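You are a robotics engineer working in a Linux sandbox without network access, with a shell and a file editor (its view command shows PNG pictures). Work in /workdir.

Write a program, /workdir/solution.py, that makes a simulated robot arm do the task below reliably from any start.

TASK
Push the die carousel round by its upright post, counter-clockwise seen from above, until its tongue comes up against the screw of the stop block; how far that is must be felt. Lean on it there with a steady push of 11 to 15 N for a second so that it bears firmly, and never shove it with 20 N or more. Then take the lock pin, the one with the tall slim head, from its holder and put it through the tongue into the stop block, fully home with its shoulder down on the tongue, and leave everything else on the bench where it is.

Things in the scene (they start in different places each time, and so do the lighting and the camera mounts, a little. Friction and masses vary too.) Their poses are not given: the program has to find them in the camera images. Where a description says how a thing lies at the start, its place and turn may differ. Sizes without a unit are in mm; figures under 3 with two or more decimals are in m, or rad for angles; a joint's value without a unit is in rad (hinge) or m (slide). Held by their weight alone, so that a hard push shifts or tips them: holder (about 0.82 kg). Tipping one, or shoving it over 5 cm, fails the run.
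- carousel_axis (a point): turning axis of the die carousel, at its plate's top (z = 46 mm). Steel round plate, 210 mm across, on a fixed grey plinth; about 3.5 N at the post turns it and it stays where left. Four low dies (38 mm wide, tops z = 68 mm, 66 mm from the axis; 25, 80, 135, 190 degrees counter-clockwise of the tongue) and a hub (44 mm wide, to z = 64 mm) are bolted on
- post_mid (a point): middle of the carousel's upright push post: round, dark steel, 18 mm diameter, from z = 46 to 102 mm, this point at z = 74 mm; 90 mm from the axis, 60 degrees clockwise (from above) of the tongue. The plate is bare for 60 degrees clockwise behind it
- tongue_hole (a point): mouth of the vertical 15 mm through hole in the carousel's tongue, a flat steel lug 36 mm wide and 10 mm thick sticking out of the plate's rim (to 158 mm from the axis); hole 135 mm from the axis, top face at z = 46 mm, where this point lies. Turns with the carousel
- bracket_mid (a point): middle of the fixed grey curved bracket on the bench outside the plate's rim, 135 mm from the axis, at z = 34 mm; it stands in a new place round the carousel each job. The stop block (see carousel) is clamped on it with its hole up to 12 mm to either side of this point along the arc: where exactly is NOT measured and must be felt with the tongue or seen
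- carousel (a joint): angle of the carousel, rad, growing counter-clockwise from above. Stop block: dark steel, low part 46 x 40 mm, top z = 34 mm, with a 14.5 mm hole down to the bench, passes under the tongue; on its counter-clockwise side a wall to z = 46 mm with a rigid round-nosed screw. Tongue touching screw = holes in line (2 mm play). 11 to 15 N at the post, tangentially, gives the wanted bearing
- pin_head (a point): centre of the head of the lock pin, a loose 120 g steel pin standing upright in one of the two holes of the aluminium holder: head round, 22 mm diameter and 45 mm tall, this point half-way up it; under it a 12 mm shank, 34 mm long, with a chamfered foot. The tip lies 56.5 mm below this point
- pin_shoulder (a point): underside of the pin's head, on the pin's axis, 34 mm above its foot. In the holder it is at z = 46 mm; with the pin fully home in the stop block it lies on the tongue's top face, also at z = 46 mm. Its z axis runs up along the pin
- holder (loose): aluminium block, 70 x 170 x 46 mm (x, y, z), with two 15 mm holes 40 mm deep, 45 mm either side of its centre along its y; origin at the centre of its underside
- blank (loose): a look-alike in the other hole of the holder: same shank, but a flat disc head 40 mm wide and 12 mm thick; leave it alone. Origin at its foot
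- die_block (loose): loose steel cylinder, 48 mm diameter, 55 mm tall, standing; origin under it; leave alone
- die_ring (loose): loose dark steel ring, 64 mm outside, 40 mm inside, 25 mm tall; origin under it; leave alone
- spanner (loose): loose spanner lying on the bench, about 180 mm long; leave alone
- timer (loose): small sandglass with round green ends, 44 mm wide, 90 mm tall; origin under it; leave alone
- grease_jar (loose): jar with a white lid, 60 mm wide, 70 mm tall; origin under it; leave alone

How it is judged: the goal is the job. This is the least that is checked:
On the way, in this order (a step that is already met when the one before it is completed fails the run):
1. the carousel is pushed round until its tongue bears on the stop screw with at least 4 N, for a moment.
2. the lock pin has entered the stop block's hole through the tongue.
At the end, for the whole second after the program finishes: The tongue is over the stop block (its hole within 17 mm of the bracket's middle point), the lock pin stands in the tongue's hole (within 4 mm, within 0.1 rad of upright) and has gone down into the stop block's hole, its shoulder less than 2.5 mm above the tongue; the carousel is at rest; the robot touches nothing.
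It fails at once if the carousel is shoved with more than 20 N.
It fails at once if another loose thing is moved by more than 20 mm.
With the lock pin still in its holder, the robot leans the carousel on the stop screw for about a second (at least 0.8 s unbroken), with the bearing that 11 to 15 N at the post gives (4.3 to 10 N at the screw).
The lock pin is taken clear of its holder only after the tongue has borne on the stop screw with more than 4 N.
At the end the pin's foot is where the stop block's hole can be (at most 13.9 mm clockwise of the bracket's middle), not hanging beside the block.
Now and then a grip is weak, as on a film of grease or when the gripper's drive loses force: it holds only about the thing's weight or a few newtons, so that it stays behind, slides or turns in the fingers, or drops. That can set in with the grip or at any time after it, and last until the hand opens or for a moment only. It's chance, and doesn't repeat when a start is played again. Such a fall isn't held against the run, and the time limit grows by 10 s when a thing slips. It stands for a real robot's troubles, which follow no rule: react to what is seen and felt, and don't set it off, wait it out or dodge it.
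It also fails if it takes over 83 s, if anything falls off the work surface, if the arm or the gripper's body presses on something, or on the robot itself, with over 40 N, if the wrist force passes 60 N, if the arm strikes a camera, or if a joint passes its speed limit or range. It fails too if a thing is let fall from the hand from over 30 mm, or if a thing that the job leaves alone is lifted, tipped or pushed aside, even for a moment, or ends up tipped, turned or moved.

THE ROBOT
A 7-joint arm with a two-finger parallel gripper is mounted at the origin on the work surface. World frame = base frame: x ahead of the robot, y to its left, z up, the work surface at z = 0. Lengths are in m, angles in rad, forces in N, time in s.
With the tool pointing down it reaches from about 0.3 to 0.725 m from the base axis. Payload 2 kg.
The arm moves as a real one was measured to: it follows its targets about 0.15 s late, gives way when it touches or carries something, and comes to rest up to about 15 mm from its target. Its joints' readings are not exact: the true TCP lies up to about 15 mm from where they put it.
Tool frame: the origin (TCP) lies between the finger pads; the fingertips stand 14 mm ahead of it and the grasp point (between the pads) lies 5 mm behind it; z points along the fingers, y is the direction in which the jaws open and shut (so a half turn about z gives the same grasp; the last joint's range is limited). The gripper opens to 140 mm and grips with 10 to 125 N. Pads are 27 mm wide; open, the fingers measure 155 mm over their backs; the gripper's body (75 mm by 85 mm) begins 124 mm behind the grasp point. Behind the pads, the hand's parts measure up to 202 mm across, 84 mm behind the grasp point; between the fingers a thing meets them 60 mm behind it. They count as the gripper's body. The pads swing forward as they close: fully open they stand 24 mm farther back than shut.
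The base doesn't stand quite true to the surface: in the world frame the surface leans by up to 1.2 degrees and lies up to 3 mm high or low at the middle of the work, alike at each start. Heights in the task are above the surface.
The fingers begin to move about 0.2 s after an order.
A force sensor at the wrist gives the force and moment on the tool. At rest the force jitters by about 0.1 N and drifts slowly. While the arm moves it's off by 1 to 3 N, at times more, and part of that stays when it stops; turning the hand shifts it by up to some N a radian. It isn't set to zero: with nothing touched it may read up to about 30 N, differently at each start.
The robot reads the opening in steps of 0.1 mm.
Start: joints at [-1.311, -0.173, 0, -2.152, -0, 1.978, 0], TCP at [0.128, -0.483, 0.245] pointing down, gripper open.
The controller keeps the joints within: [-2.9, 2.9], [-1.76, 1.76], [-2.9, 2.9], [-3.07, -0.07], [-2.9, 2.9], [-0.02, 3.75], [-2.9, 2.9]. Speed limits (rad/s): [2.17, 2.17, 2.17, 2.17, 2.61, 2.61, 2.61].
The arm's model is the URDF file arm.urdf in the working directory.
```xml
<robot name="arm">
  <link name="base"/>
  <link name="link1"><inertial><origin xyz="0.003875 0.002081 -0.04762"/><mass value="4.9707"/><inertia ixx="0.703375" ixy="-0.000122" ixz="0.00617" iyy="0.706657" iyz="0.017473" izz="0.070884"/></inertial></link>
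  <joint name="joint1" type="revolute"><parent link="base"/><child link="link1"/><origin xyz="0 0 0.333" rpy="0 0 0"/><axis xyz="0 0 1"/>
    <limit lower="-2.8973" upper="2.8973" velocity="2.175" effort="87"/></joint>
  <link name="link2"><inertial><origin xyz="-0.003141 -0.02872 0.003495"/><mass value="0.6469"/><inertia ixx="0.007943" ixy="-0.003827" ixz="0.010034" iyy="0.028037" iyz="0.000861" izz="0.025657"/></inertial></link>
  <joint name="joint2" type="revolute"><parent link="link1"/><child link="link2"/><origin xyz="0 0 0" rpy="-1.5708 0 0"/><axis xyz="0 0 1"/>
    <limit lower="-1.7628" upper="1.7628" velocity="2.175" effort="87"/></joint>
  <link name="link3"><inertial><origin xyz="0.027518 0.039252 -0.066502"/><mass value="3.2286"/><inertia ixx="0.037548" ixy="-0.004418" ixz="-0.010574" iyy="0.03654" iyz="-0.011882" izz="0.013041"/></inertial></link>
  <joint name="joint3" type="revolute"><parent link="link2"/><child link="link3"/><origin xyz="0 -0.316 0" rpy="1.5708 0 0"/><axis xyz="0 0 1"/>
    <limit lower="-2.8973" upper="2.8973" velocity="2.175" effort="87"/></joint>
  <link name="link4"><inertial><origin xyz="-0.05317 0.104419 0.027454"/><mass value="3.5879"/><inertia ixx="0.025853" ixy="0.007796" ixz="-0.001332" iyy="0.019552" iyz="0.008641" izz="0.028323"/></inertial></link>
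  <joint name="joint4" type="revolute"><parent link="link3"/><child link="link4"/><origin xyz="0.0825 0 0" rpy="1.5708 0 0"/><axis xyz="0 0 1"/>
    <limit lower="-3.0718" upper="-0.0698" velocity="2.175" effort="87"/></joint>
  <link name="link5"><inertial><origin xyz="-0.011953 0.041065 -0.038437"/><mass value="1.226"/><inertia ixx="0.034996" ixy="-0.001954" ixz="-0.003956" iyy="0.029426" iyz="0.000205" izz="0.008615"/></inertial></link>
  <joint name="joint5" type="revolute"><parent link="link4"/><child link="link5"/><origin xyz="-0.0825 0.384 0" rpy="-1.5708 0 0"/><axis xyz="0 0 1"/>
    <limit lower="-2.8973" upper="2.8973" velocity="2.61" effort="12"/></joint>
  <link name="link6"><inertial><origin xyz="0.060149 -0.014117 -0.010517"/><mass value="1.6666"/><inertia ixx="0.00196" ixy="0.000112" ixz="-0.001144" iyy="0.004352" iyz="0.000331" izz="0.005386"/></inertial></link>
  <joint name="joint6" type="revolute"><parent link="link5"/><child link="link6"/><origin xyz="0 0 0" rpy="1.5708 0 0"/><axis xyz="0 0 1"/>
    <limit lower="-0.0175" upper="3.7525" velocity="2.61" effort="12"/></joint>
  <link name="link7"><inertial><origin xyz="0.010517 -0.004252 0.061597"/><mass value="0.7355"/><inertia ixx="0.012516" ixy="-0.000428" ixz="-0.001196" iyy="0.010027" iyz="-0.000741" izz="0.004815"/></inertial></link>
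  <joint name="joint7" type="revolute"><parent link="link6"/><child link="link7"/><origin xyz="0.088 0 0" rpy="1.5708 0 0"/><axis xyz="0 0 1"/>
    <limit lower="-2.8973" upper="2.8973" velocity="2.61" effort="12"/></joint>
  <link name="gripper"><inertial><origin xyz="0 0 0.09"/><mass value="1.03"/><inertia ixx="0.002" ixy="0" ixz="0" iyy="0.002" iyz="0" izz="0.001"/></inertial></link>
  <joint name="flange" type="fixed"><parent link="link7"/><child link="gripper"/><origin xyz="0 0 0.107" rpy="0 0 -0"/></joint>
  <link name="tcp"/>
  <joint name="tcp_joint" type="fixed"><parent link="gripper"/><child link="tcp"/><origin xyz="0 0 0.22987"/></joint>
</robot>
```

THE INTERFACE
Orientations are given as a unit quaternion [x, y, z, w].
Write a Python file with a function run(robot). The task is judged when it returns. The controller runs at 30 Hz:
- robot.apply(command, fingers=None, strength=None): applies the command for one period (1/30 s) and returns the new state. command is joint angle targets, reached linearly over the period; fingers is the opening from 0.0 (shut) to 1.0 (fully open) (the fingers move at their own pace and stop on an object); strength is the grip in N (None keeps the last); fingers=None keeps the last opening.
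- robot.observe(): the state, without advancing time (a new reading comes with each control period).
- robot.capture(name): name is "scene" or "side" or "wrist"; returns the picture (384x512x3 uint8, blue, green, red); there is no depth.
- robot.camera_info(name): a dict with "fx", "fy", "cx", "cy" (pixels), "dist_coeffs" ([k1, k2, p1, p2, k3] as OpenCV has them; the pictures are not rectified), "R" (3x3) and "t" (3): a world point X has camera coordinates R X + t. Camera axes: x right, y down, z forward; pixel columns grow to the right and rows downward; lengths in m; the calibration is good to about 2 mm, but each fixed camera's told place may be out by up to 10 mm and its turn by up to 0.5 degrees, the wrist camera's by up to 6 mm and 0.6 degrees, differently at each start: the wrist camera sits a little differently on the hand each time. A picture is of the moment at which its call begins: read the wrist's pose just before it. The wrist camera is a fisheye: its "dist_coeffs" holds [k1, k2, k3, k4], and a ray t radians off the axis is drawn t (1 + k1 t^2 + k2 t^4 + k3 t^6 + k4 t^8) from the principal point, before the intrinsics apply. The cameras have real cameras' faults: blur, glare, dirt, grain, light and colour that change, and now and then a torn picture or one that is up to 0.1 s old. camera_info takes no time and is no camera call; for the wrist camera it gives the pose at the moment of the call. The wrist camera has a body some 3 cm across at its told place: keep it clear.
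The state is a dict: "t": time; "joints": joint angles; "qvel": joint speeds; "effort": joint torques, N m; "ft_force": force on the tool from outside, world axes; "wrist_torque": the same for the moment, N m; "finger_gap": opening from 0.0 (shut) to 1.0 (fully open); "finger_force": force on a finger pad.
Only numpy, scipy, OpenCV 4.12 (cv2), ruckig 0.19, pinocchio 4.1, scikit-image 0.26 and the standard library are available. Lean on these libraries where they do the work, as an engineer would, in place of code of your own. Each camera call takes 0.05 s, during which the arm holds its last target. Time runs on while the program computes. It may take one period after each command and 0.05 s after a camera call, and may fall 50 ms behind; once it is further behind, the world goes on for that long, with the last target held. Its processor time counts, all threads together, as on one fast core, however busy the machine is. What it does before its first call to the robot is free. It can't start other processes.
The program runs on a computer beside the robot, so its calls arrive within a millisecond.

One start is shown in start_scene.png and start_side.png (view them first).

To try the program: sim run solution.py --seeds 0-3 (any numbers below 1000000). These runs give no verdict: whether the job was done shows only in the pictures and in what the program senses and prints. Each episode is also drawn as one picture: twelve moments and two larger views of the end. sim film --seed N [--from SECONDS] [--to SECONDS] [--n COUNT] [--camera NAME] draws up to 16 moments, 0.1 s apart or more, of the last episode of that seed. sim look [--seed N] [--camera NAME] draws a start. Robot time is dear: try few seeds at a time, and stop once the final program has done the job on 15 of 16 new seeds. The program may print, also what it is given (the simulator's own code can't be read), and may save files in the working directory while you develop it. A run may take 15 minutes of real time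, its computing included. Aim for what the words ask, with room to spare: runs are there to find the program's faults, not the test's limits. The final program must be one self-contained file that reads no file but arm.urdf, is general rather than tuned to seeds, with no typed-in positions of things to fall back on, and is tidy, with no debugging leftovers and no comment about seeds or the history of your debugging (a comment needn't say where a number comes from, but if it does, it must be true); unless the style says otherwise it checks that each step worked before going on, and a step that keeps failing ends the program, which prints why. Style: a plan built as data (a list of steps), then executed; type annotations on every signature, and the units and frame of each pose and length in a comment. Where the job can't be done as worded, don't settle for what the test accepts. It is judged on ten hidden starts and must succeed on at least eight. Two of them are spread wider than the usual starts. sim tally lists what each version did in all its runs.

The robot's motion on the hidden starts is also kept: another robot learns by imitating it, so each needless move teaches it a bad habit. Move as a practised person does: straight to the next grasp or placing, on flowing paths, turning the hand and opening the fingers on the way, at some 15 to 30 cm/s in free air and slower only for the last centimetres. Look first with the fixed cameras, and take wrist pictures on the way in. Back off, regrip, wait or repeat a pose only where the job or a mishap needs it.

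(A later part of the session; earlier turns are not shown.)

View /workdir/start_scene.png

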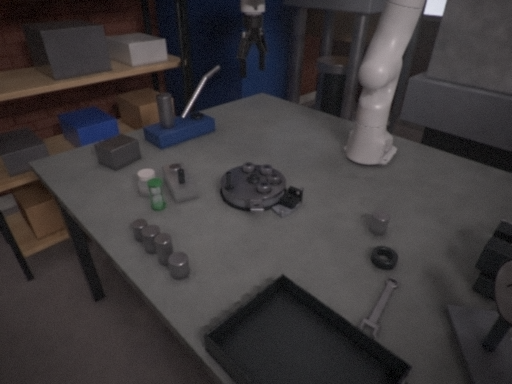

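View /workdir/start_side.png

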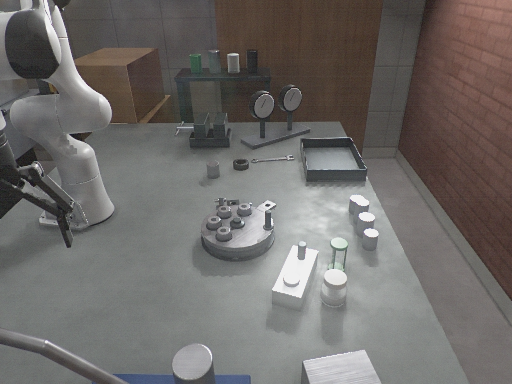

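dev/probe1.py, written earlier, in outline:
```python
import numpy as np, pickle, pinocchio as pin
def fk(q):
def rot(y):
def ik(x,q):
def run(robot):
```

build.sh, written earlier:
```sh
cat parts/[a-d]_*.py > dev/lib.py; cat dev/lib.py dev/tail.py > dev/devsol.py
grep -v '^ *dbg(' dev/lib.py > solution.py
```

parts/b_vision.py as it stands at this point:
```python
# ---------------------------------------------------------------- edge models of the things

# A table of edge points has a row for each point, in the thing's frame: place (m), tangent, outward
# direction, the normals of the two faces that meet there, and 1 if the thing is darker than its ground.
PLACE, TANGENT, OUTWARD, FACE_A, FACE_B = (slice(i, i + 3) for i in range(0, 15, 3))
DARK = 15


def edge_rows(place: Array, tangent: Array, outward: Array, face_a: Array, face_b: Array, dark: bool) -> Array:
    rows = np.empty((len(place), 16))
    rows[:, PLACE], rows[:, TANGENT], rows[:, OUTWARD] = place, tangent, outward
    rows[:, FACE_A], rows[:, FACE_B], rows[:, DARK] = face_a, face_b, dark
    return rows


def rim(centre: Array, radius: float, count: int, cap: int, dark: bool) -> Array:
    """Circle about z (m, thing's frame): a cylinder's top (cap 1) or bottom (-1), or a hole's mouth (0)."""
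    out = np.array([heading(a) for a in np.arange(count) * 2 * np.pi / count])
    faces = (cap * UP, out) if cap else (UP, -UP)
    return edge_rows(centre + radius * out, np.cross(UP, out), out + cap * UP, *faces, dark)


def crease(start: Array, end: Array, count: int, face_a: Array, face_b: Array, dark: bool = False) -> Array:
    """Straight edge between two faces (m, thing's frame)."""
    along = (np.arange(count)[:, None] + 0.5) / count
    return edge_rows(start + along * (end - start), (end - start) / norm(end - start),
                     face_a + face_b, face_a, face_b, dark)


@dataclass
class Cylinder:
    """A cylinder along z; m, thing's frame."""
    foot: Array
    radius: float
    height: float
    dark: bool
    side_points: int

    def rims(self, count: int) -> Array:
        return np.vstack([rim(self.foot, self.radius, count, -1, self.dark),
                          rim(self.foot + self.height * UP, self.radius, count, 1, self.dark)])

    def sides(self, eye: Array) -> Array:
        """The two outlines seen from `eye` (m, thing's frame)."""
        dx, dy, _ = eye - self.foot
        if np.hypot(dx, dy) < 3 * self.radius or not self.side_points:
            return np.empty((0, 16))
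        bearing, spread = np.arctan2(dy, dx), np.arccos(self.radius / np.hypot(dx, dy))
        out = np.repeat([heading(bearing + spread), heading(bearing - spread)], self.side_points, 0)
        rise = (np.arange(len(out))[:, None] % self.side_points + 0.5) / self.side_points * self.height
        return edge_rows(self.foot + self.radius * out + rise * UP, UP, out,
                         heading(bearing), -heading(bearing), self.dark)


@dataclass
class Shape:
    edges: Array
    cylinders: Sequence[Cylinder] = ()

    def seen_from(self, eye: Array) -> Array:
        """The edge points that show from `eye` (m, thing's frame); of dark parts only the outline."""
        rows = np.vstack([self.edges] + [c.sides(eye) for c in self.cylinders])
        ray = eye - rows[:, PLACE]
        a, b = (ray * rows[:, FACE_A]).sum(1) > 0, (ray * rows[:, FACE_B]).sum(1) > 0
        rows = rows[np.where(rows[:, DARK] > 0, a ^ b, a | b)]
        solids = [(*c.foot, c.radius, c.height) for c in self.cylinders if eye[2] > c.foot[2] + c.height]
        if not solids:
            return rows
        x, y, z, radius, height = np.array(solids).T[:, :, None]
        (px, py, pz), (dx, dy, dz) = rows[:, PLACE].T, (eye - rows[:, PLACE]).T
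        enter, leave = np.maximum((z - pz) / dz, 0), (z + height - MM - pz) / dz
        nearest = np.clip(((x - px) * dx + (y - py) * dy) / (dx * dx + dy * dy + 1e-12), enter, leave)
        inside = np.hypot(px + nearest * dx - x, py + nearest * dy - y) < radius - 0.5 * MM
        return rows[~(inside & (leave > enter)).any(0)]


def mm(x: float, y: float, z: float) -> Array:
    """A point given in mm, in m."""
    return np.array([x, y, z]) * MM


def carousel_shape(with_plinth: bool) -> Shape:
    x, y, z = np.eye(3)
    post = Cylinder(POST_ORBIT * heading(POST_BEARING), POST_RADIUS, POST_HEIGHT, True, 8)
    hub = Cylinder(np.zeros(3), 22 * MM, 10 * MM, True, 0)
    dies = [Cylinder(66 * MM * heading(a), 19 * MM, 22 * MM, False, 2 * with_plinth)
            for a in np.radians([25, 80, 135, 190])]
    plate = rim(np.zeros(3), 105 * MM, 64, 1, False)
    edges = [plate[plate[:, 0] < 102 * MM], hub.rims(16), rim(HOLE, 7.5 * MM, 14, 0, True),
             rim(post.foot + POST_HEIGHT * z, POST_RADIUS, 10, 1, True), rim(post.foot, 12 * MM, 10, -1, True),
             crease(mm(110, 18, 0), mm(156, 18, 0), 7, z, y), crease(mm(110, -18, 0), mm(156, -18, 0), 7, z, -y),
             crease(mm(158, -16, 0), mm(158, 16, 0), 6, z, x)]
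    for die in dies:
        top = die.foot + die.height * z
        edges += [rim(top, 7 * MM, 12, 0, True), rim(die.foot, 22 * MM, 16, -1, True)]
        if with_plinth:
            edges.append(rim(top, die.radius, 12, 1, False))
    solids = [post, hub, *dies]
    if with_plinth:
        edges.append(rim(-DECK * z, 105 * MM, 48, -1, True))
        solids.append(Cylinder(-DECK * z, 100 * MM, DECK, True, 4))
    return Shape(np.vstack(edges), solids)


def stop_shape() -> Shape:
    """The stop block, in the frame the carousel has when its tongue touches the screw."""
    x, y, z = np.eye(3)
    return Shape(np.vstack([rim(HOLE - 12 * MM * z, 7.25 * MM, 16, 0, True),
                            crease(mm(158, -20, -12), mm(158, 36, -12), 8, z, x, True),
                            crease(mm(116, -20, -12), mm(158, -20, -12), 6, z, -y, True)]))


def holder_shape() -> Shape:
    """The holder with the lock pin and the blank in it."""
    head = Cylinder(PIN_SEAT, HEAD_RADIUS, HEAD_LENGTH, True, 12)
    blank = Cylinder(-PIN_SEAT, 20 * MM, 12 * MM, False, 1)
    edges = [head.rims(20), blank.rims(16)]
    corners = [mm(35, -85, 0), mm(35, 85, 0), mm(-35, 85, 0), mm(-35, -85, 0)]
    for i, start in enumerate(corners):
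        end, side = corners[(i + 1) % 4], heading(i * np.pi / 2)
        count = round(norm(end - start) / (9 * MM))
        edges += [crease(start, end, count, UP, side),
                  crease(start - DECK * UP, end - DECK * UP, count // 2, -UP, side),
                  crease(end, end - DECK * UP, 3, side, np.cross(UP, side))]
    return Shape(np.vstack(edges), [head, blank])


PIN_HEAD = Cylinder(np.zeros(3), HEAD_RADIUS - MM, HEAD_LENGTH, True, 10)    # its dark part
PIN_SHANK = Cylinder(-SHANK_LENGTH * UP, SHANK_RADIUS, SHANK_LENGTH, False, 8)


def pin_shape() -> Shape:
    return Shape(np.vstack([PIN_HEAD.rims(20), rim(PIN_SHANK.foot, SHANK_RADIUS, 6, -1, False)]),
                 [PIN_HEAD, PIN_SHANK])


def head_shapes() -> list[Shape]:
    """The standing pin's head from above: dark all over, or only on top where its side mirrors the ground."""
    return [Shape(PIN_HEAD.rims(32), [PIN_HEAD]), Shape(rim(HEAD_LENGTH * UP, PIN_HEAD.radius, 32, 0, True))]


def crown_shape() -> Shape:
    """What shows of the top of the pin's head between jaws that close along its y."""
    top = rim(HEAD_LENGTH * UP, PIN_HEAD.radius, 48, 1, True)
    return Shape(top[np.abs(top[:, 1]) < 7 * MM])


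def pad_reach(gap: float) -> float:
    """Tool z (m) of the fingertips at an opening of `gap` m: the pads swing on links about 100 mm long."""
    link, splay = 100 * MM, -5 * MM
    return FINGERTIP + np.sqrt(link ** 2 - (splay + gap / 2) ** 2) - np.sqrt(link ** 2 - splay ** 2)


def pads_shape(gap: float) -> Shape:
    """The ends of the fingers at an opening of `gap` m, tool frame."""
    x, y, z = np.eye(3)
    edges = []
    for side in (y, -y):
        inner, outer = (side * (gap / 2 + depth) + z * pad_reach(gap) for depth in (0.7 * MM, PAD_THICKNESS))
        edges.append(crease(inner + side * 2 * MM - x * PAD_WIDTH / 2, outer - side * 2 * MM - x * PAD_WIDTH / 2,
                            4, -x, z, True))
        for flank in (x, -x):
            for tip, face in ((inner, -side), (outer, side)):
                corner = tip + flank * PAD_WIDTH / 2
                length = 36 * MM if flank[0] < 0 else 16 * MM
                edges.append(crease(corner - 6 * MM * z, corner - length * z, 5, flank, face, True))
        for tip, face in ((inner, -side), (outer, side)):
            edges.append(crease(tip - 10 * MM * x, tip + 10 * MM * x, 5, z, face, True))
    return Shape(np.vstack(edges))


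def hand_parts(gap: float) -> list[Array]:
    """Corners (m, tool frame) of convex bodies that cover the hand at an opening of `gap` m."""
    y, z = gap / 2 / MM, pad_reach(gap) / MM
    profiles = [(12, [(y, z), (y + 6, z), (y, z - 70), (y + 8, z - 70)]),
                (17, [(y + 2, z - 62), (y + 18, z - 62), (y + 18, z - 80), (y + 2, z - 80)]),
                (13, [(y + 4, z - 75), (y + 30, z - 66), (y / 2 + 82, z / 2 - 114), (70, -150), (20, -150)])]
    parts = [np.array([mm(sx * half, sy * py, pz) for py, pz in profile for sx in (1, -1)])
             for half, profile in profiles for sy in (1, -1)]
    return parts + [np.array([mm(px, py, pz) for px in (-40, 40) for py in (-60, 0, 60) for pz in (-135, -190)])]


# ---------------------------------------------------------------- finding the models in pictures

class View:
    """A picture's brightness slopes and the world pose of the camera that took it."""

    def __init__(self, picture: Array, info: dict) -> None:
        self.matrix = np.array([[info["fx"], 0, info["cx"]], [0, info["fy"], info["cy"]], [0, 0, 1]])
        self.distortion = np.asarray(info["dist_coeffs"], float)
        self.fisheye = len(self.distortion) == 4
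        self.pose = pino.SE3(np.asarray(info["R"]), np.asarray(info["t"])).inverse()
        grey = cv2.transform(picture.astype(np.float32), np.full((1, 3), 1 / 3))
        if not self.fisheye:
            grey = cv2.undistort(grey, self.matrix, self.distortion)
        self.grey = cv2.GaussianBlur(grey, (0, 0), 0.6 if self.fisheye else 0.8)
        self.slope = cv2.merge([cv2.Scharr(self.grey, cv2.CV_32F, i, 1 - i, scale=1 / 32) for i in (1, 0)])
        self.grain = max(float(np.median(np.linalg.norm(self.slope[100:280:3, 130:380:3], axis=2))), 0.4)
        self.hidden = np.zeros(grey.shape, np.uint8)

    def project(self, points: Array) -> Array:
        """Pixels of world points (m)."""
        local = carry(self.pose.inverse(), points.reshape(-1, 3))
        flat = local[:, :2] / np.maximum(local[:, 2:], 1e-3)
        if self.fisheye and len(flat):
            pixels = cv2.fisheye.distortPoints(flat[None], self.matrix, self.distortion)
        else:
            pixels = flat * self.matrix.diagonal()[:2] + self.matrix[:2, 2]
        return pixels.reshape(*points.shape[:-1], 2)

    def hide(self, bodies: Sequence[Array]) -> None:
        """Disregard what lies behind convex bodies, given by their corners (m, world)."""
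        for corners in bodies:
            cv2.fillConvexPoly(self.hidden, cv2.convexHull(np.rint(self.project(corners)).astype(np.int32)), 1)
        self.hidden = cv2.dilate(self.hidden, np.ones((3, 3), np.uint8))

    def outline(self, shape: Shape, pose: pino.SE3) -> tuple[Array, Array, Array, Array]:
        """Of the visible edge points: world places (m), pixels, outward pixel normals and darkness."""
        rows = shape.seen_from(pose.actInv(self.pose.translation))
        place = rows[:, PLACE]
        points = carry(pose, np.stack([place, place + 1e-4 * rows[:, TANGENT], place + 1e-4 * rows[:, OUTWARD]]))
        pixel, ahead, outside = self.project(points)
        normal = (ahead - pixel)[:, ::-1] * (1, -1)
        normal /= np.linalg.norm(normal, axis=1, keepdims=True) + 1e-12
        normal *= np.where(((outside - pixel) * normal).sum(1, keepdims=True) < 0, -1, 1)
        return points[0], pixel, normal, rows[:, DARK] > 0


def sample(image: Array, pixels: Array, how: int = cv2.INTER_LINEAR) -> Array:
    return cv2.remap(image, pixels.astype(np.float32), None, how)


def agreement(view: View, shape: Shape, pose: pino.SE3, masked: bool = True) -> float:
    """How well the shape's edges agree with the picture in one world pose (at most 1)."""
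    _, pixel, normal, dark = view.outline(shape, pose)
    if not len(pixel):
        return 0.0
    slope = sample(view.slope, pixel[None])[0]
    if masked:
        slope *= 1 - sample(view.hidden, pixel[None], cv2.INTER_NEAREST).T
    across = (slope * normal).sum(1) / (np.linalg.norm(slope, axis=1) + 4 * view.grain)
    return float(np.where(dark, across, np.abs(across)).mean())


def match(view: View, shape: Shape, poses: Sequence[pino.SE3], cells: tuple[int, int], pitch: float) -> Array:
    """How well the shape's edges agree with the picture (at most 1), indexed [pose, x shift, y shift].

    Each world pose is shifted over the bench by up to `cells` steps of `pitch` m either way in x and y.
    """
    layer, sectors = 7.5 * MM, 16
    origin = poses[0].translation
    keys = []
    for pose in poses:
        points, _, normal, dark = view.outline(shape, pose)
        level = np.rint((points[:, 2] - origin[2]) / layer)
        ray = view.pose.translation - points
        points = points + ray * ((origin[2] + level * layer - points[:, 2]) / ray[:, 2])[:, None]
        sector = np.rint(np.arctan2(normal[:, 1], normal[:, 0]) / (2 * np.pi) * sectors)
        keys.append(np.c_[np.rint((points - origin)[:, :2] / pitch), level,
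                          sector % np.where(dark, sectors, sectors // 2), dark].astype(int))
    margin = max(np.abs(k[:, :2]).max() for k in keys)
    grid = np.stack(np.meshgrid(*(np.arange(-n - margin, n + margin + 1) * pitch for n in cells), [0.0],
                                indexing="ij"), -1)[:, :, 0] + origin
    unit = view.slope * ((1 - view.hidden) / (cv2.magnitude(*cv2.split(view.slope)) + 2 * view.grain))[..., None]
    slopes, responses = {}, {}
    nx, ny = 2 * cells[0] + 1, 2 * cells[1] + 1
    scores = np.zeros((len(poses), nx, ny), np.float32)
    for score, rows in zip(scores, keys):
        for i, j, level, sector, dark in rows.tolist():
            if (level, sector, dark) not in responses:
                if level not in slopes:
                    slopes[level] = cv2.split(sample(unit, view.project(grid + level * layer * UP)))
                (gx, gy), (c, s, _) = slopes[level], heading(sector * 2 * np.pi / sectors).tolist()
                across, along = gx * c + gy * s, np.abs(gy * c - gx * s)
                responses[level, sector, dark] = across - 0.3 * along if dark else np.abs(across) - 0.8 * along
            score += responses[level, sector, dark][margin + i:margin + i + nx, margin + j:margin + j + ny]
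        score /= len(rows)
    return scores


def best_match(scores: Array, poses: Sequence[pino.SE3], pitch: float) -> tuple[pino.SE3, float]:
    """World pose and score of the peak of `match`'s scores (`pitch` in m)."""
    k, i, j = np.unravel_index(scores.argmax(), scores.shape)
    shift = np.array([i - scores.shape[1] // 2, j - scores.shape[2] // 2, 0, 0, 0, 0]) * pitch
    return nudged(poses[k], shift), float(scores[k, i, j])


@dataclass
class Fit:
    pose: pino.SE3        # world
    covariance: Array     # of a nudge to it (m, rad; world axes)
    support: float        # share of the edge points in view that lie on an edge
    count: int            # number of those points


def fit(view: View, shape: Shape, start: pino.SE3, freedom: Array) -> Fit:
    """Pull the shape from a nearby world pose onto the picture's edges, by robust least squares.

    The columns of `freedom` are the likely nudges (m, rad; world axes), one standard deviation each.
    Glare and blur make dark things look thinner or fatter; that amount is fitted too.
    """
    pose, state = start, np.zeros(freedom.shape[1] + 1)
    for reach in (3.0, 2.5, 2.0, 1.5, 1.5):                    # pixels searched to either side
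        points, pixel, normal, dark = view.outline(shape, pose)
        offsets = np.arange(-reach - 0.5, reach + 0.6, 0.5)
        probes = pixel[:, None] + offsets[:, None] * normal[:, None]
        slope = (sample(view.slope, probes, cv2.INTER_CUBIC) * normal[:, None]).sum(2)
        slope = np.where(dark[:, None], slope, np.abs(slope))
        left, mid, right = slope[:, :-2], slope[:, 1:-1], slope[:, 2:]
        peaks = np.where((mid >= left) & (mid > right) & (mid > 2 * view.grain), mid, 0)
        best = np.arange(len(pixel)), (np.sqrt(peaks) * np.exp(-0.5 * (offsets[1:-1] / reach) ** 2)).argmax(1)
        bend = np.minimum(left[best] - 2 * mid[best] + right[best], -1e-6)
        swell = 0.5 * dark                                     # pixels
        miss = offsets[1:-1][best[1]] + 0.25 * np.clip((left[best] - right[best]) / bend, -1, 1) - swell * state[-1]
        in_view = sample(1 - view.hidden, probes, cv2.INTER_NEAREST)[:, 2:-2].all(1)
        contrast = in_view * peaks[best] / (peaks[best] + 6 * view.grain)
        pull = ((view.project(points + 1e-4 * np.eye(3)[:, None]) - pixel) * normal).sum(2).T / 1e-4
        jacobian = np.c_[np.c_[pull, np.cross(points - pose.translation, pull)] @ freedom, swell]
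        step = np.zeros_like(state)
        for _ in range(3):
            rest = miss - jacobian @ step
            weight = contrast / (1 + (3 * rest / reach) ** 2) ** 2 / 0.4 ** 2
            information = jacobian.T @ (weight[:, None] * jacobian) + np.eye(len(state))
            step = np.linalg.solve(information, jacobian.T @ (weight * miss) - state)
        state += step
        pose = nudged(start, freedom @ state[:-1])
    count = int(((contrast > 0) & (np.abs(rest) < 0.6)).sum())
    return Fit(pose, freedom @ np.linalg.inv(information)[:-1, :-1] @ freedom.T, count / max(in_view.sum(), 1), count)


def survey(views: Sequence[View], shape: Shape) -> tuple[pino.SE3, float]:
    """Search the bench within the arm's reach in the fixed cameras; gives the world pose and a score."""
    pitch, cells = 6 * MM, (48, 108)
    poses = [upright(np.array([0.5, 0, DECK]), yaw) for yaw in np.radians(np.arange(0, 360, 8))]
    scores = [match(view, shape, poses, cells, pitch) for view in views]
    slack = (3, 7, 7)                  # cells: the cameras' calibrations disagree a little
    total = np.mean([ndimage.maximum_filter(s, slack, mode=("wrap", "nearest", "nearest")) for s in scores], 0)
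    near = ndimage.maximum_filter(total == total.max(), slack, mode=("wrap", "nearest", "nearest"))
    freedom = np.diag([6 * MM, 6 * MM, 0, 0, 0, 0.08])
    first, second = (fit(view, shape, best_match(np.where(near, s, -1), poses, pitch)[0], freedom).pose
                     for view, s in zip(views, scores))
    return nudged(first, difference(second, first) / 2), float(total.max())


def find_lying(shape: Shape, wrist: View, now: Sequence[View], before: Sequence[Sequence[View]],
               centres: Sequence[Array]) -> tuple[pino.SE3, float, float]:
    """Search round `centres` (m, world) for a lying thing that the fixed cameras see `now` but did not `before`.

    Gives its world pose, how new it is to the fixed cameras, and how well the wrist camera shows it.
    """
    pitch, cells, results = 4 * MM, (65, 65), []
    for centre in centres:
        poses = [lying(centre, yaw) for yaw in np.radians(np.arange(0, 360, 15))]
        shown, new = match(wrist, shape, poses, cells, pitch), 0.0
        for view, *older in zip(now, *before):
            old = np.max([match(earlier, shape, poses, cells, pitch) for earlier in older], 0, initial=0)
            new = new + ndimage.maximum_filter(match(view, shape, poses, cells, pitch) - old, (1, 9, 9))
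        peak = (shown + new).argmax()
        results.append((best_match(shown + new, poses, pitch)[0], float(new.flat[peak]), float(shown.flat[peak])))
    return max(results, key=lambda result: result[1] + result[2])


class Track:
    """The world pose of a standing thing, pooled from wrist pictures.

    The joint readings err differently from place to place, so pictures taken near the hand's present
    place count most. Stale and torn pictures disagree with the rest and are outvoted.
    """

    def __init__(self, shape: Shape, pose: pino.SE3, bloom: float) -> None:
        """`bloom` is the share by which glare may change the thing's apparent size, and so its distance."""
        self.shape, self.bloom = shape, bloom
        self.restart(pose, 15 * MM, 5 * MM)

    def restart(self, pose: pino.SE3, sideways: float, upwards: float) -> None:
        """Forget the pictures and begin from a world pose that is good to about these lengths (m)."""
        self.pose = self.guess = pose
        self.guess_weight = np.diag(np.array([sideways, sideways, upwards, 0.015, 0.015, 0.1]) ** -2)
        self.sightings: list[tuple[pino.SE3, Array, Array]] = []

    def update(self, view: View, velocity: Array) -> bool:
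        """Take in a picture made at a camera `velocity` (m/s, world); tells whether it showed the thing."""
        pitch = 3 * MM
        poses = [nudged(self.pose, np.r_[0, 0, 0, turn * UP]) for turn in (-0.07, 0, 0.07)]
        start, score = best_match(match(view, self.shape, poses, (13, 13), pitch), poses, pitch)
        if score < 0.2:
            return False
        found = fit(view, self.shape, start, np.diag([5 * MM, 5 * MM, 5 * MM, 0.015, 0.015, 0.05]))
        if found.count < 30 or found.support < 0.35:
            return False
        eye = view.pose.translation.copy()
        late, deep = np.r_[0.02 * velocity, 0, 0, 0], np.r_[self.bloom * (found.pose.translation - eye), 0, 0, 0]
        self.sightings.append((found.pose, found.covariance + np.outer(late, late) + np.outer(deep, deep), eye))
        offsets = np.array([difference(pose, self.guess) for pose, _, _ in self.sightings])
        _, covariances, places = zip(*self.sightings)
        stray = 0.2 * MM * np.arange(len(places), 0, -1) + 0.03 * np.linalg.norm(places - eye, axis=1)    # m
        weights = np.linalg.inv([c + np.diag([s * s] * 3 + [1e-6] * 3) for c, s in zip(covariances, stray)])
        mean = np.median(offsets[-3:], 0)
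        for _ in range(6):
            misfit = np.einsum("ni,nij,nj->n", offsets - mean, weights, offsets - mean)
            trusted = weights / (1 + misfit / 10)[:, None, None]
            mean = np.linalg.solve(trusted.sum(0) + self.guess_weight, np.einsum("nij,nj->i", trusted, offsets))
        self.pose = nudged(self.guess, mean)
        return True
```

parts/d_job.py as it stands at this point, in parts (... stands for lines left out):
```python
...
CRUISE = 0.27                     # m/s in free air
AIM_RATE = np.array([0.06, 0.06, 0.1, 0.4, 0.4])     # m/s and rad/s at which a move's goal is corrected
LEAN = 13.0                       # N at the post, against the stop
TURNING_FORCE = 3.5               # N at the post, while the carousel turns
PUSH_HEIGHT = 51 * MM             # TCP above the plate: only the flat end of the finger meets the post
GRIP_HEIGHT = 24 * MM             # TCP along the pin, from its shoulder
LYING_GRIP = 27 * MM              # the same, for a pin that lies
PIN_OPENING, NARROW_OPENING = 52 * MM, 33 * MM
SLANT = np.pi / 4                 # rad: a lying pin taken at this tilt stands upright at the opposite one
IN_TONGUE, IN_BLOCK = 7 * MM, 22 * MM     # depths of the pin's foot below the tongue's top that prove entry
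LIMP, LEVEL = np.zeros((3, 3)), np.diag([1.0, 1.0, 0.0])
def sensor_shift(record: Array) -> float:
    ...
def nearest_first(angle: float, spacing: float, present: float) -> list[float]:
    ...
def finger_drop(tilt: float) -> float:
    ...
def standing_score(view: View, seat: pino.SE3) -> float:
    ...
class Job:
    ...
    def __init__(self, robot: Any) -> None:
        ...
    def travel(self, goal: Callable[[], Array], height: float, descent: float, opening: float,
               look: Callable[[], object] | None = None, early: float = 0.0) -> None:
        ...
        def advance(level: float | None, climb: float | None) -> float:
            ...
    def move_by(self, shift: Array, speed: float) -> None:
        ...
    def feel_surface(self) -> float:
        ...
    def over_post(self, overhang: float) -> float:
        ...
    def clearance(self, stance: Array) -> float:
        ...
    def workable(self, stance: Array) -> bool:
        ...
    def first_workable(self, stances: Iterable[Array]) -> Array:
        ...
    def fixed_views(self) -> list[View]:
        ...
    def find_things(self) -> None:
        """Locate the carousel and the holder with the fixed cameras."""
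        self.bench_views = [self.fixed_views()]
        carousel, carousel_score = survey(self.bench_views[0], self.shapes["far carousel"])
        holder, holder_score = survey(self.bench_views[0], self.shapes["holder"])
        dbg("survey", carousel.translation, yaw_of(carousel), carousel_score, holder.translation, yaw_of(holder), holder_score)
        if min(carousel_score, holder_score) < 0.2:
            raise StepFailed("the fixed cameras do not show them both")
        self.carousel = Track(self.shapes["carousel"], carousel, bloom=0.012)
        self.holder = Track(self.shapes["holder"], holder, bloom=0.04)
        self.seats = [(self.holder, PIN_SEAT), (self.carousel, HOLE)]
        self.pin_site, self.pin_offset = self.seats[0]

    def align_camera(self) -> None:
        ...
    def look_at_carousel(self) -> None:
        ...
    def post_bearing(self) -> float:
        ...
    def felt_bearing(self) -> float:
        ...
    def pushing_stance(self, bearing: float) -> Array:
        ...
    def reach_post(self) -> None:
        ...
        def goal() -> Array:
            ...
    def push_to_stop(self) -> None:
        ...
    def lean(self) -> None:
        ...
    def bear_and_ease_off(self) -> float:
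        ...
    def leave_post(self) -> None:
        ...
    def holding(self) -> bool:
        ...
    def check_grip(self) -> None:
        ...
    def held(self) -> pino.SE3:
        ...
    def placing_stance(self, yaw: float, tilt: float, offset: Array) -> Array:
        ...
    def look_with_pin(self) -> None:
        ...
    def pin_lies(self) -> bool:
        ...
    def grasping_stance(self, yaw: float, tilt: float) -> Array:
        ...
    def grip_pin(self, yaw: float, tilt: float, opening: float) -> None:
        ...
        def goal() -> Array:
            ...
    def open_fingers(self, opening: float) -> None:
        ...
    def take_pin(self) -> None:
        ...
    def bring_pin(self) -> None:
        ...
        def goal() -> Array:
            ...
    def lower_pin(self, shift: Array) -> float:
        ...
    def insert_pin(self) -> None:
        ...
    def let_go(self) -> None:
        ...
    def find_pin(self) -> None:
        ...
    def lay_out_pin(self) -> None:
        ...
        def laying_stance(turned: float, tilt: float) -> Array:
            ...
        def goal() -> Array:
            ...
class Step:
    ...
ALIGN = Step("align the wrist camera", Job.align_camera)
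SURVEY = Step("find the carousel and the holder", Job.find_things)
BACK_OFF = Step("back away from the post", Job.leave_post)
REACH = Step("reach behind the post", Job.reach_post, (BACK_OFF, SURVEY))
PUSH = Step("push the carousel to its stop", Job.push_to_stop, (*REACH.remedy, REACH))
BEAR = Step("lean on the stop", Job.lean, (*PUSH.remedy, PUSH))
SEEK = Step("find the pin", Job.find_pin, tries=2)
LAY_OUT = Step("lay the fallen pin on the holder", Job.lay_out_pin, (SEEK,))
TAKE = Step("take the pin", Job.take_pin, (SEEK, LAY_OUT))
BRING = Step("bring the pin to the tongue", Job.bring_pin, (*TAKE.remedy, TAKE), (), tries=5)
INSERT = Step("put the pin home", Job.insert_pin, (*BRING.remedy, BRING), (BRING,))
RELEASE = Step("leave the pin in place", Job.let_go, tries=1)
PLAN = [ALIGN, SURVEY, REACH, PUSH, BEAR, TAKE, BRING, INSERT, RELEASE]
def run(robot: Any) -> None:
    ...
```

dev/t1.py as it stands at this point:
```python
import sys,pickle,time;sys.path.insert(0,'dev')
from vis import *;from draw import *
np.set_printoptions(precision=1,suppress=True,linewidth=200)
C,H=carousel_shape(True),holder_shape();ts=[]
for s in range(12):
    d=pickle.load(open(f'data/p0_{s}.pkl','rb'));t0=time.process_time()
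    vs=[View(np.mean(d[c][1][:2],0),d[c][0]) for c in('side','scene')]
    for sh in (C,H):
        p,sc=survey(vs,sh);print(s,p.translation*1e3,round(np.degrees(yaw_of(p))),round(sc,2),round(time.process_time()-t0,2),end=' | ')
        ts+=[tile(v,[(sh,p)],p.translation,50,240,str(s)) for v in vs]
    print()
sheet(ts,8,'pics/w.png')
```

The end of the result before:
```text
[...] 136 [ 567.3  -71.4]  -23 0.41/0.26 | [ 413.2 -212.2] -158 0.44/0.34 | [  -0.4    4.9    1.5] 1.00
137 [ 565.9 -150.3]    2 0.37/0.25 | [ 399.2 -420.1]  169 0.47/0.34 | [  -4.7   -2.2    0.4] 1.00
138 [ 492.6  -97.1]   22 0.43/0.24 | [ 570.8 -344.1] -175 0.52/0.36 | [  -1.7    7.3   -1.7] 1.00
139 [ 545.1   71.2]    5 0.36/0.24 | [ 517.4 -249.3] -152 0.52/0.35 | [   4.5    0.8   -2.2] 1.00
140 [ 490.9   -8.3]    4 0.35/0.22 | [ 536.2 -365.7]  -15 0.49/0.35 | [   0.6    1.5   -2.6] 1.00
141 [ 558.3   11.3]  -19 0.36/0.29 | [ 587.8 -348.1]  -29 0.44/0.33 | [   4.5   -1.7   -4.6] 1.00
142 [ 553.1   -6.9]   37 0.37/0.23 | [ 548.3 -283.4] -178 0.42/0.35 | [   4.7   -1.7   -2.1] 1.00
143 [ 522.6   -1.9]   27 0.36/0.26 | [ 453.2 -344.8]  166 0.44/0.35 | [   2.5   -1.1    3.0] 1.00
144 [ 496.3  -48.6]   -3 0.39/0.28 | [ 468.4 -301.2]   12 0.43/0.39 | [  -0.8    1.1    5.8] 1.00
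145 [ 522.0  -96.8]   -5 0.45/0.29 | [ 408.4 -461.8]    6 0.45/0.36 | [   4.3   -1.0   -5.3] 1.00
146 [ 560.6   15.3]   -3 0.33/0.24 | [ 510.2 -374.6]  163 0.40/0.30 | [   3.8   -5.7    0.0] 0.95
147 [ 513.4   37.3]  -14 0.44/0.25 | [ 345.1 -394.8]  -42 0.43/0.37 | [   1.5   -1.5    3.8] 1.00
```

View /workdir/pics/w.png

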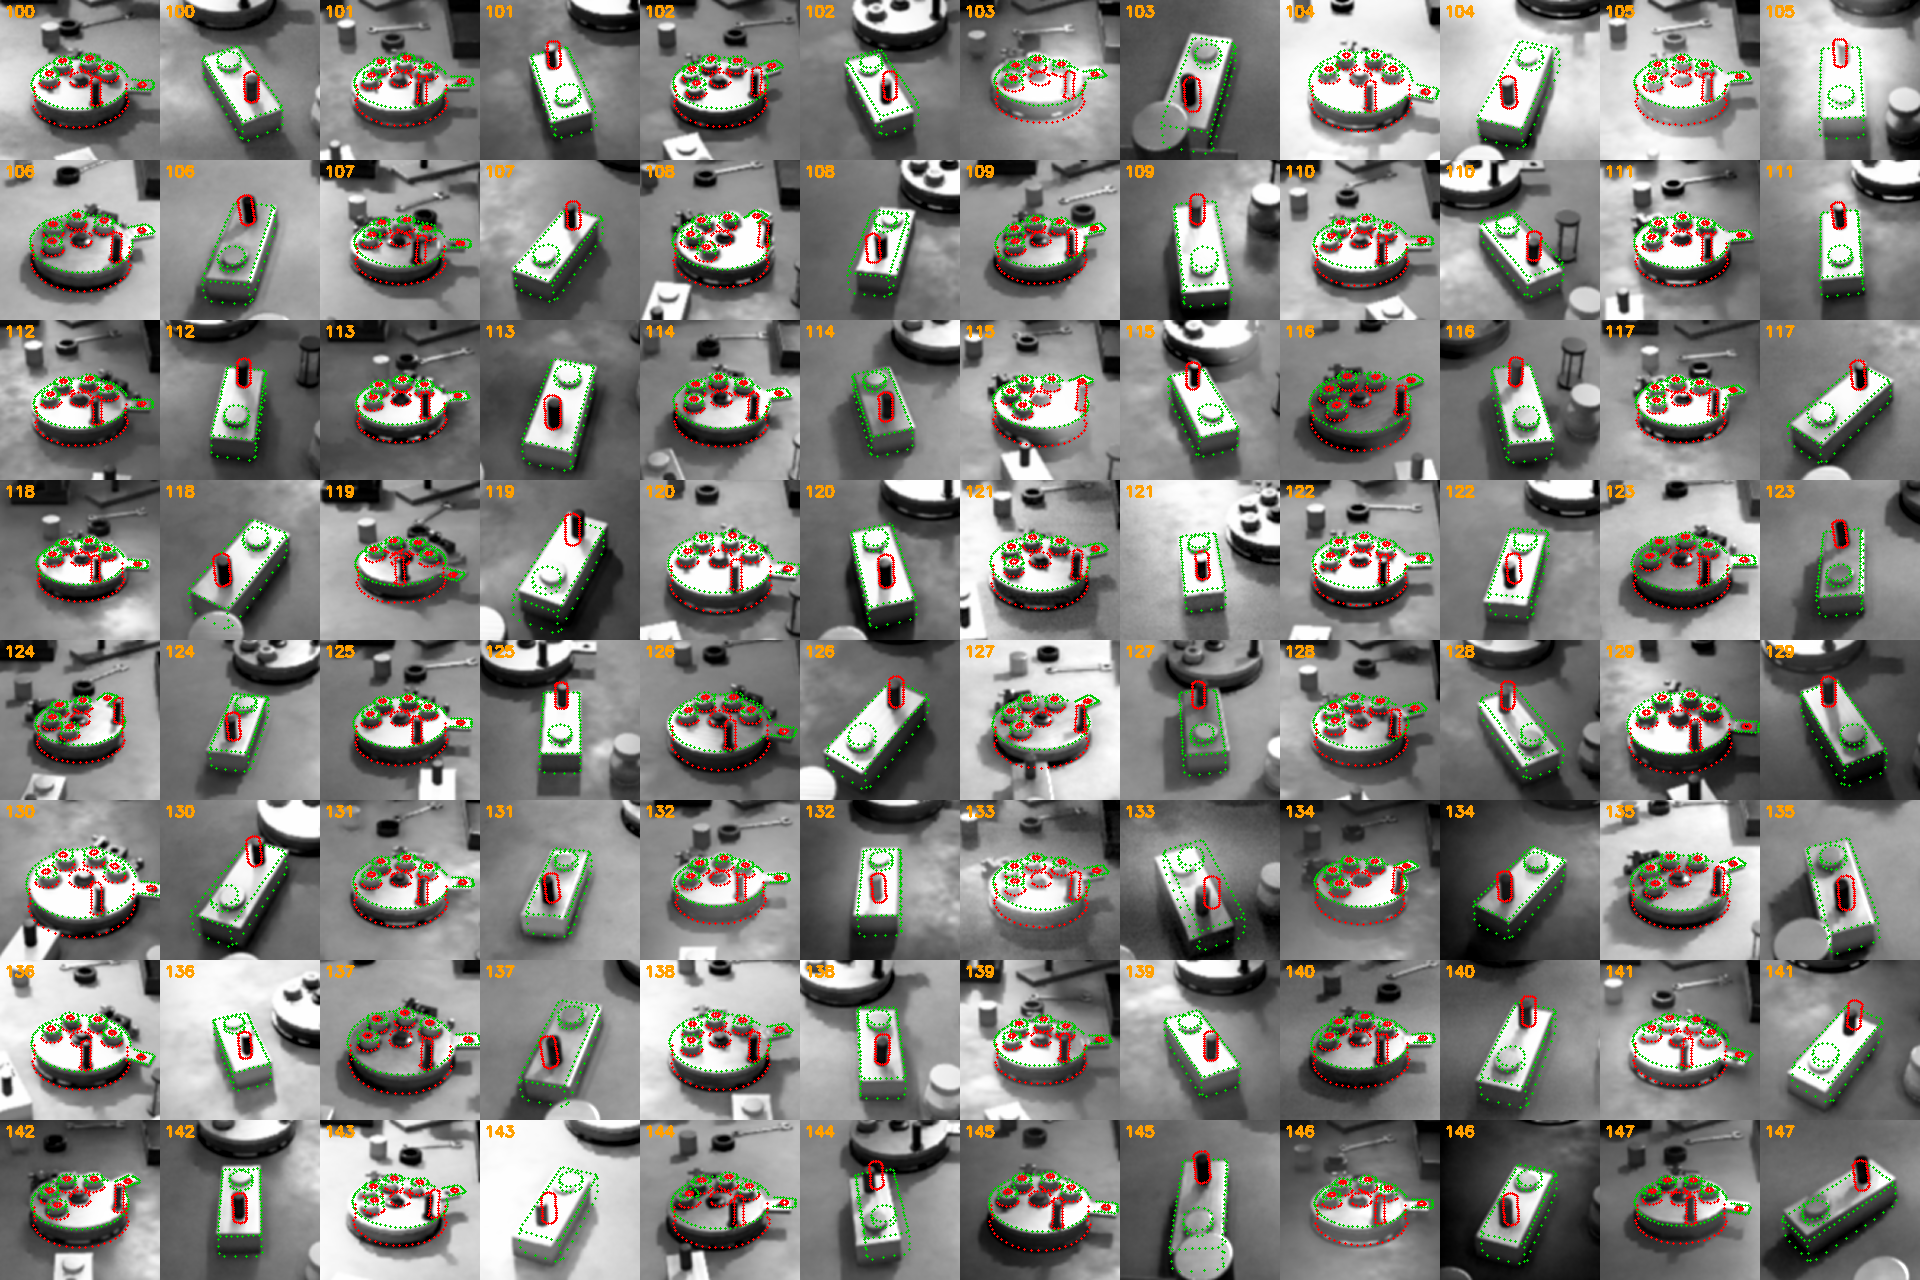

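```bash
cd /workdir; python3 - <<'E'
def between(s,a,b,new): i=s.index(a);j=s.index(b,i) if b else len(s);return s[:i]+new+s[j:]
def rep(s,a,b): assert a in s,a; return s.replace(a,b)
p='parts/b_vision.py';s=open(p).read()
s=between(s,"def survey(","def find_lying",'''def match_near(view: View, shape: Shape, pose: pino.SE3, reach: float) -> tuple[pino.SE3, float]:
    """Best world pose, and its score, within `reach` m and a few degrees of a world pose."""
    pitch = 3 * MM
    poses = [nudged(pose, np.r_[0, 0, 0, turn * UP]) for turn in (-0.07, 0, 0.07)]
    return best_match(match(view, shape, poses, (round(reach / pitch),) * 2, pitch), poses, pitch)


def survey(fixed: Sequence[View], wrist: View, shape: Shape) -> tuple[pino.SE3, float]:
    """Search the bench before the arm for a standing thing; gives its world pose and a score.

    The fixed cameras propose a few poses, and a closer look with all the cameras decides among them.
    """
    pitch, cells = 6 * MM, (48, 108)
    poses = [upright(np.array([0.5, 0, DECK]), yaw) for yaw in np.radians(np.arange(0, 360, 8))]
    slack, ends = (3, 7, 7), ("wrap", "nearest", "nearest")    # cells by which the cameras may disagree
    scores = [match(view, shape, poses, cells, pitch) for view in fixed]
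    total = sum(ndimage.maximum_filter(score, slack, mode=ends) + 0.2 * score for score in scores)
    results = []
    for _ in range(4):
        proposal, _ = best_match(total, poses, pitch)
        k, i, j = np.unravel_index(total.argmax(), total.shape)
        total[np.arange(k - 3, k + 4) % len(poses), max(i - 9, 0):i + 10, max(j - 9, 0):j + 10] = 0
        found, marks = zip(*(match_near(view, shape, proposal, 33 * MM) for view in (*fixed, wrist)))
        results.append((nudged(proposal, np.median([difference(pose, proposal) for pose in found], 0)),
                        float(np.mean(marks))))
    dbg("v", [(r[0].translation[:2] / MM, round(np.degrees(yaw_of(r[0]))), round(r[1], 2)) for r in results])
    return max(results, key=lambda result: result[1])


''')
s=between(s,"        pitch = 3 * MM\n        poses = [nudged(self.pose","        if score < 0.2","        start, score = match_near(view, self.shape, self.pose, 39 * MM)\n")
open(p,'w').write(s)
p='parts/d_job.py';s=open(p).read()
s=between(s,'        """Locate the carousel','        dbg("survey"','''        """Locate the carousel and the holder roughly, from afar."""
        wrist, fixed = self.arm.look()[0], self.fixed_views()
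        self.bench_views = [fixed]
        carousel, carousel_score = survey(fixed, wrist, self.shapes["far carousel"])
        holder, holder_score = survey(fixed, wrist, self.shapes["holder"])
''').replace("the fixed cameras do not show them both","the cameras do not show them both")
open(p,'w').write(s)
E
sh dev/build.sh; cat > dev/t6.py <<'E'
import sys,pickle,time;sys.path.insert(0,'dev')
import lib
from lib import *;from probe1 import fk
C,H=carousel_shape(True),holder_shape()
lib.dbg=lambda _,r:print(*['(%d,%d,%d) %.2f'%(*p,y,s) for p,y,s in [r[0],max(r[1:],key=lambda x:x[2])]],end=' | ')
for s in range(100,148):
    d=pickle.load(open(f'data/p0_{s}.pkl','rb'));t=time.process_time()
    vs=[View(d[c][1][0],d[c][0]) for c in('side','scene','wrist')];print(s,end=' ');T=fk(d['s']['joints'])
    for v in vs:v.hide([carry(T,b) for b in hand_parts(.14)])
    for sh in (C,H): survey(vs[:2],vs[2],sh)
    print('%.2fs'%(time.process_time()-t))
E
OMP_NUM_THREADS=1 python3 dev/t6.py
```

```text
100 (497,-18,-4) 0.43 (497,-18,48) 0.26 | (536,-327,-152) 0.53 (569,-405,28) 0.35 | 0.90s
101 (575,6,0) 0.50 (571,6,52) 0.28 | (475,-300,20) 0.52 (572,-69,-92) 0.36 | 0.84s
102 (503,-21,28) 0.37 (506,-21,-20) 0.28 | (475,-285,-156) 0.56 (509,-369,16) 0.36 | 0.85s
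103 (539,48,12) 0.32 (542,48,-36) 0.25 | (463,-465,172) 0.52 (416,-486,-108) 0.32 | 0.83s
104 (536,-99,-16) 0.43 (536,-99,-72) 0.25 | (466,-399,168) 0.49 (581,-150,148) 0.33 | 0.85s
105 (568,9,8) 0.44 (568,9,-44) 0.27 | (524,-345,4) 0.53 (581,-63,-88) 0.35 | 0.85s
106 (560,-90,20) 0.49 (560,-87,76) 0.30 | (349,-390,-4) 0.57 (584,-150,-84) 0.34 | 0.85s
107 (506,50,4) 0.45 (506,48,56) 0.28 | (407,-339,-20) 0.54 (509,-18,-88) 0.34 | 0.81s
108 (571,-33,52) 0.47 (568,-33,108) 0.30 | (463,-282,176) 0.63 (460,-375,0) 0.41 | 0.80s
109 (460,60,24) 0.48 (460,60,80) 0.30 | (581,-405,4) 0.52 (500,30,-124) 0.37 | 0.77s
110 (539,-6,-4) 0.41 (539,-2,52) 0.29 | (620,-285,-148) 0.52 (539,-81,-92) 0.36 | 0.80s
111 (521,-3,8) 0.44 (521,0,-48) 0.26 | (431,-288,8) 0.55 (412,-198,-172) 0.37 | 0.82s
112 (542,-12,-8) 0.46 (542,-12,-64) 0.29 | (590,-345,-12) 0.53 (533,-86,-100) 0.34 | 0.86s
113 (488,81,12) 0.45 (488,84,68) 0.25 | (551,-423,168) 0.55 (542,-504,-8) 0.33 | 0.89s
114 (563,-24,16) 0.45 (560,-27,72) 0.26 | (457,-300,-160) 0.54 (581,-90,-92) 0.35 | 0.84s
115 (563,-30,44) 0.46 (566,-30,-12) 0.29 | (551,-294,20) 0.52 (521,-216,-164) 0.36 | 0.88s
116 (491,-93,40) 0.42 (491,-93,96) 0.28 | (614,-354,8) 0.56 (530,-114,-108) 0.35 | 0.84s
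117 (509,56,24) 0.45 (509,54,80) 0.29 | (422,-390,-32) 0.56 (551,24,-120) 0.36 | 0.88s
118 (482,99,-4) 0.46 (482,99,-60) 0.29 | (451,-432,152) 0.56 (475,30,-100) 0.37 | 0.88s
119 (500,86,-28) 0.46 (500,86,-80) 0.26 | (527,-438,-20) 0.57 (539,27,136) 0.37 | 0.95s
120 (536,-129,-8) 0.48 (536,-129,44) 0.31 | (461,-393,-164) 0.50 (485,-480,12) 0.37 | 0.94s
121 (533,-33,28) 0.46 (533,-33,-28) 0.26 | (401,-204,-164) 0.53 (419,-276,16) 0.38 | 0.90s
122 (527,-9,4) 0.43 (527,-9,60) 0.27 | (440,-309,176) 0.57 (434,-399,-4) 0.37 | 0.90s
123 (545,-72,4) 0.45 (545,-75,56) 0.27 | (359,-327,8) 0.57 (346,-240,-172) 0.36 | 0.91s
124 (509,81,64) 0.45 (509,78,116) 0.28 | (452,-219,172) 0.57 (443,-312,-4) 0.37 | 0.93s
125 (466,6,-4) 0.53 (466,6,-56) 0.31 | (548,-258,0) 0.53 (509,-33,172) 0.37 | 0.87s
126 (518,-90,-12) 0.49 (515,-90,40) 0.32 | (503,-435,-32) 0.55 (530,-132,-164) 0.35 | 0.87s
127 (506,-54,40) 0.45 (509,-57,-16) 0.28 | (500,-297,8) 0.47 (551,-69,-104) 0.34 | 0.87s
128 (527,-2,20) 0.30 (527,3,84) 0.26 | (560,-318,28) 0.48 (527,-237,-160) 0.31 | 0.86s
129 (475,-117,-4) 0.47 (475,-114,-60) 0.28 | (545,-381,28) 0.51 (512,-303,-160) 0.34 | 0.89s
130 (482,-189,-8) 0.49 (482,-189,-60) 0.31 | (398,-402,-16) 0.52 (530,-225,168) 0.34 | 0.91s
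131 (554,-33,0) 0.47 (554,-33,56) 0.31 | (365,-315,176) 0.56 (359,-405,-4) 0.36 | 0.96s
132 (460,27,4) 0.47 (460,24,-52) 0.30 | (449,-306,-176) 0.58 (455,-399,4) 0.39 | 0.93s
133 (557,-3,20) 0.37 (554,-6,-36) 0.24 | (515,-423,-148) 0.43 (593,-27,-132) 0.33 | 0.95s
134 (548,48,36) 0.49 (551,48,92) 0.32 | (482,-336,152) 0.55 (457,-423,-4) 0.34 | 0.91s
135 (551,-63,32) 0.42 (551,-63,84) 0.29 | (469,-444,-160) 0.49 (587,-90,-116) 0.33 | 0.94s
136 (566,-72,-24) 0.45 (563,-75,-80) 0.28 | (409,-216,-156) 0.49 (466,-255,100) 0.34 | 0.93s
137 (563,-150,4) 0.45 (560,-147,60) 0.28 | (389,-420,172) 0.55 (383,-507,-12) 0.36 | 0.86s
138 (491,-105,24) 0.43 (491,-105,-32) 0.25 | (569,-348,-176) 0.54 (578,-438,4) 0.37 | 0.87s
139 (542,69,4) 0.41 (545,72,-48) 0.25 | (518,-249,-152) 0.54 (551,-6,-88) 0.34 | 0.92s
140 (485,-15,4) 0.47 (485,-15,-52) 0.27 | (530,-372,-16) 0.59 (551,-288,164) 0.34 | 0.89s
141 (551,0,-20) 0.47 (554,-6,-68) 0.23 | (581,-363,-28) 0.50 (593,-42,152) 0.33 | 0.85s
142 (548,-15,36) 0.48 (551,-15,92) 0.28 | (545,-291,180) 0.53 (542,-378,-4) 0.36 | 0.90s
143 (515,-18,20) 0.23 (512,-15,84) 0.27 | (443,-354,168) 0.43 (551,-33,-128) 0.31 | 0.99s
144 (485,-60,-4) 0.47 (485,-60,-60) 0.30 | (458,-318,12) 0.54 (443,-236,-168) 0.40 | 0.96s
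145 (521,-102,-4) 0.48 (521,-102,-60) 0.32 | (404,-468,4) 0.51 (566,-141,168) 0.35 | 0.96s
146 (557,5,-4) 0.46 (554,6,-60) 0.27 | (506,-381,164) 0.52 (551,-69,-92) 0.34 | 0.95s
147 (512,24,-16) 0.44 (512,24,-68) 0.26 | (343,-396,-44) 0.53 (407,-333,132) 0.36 | 1.02s
```

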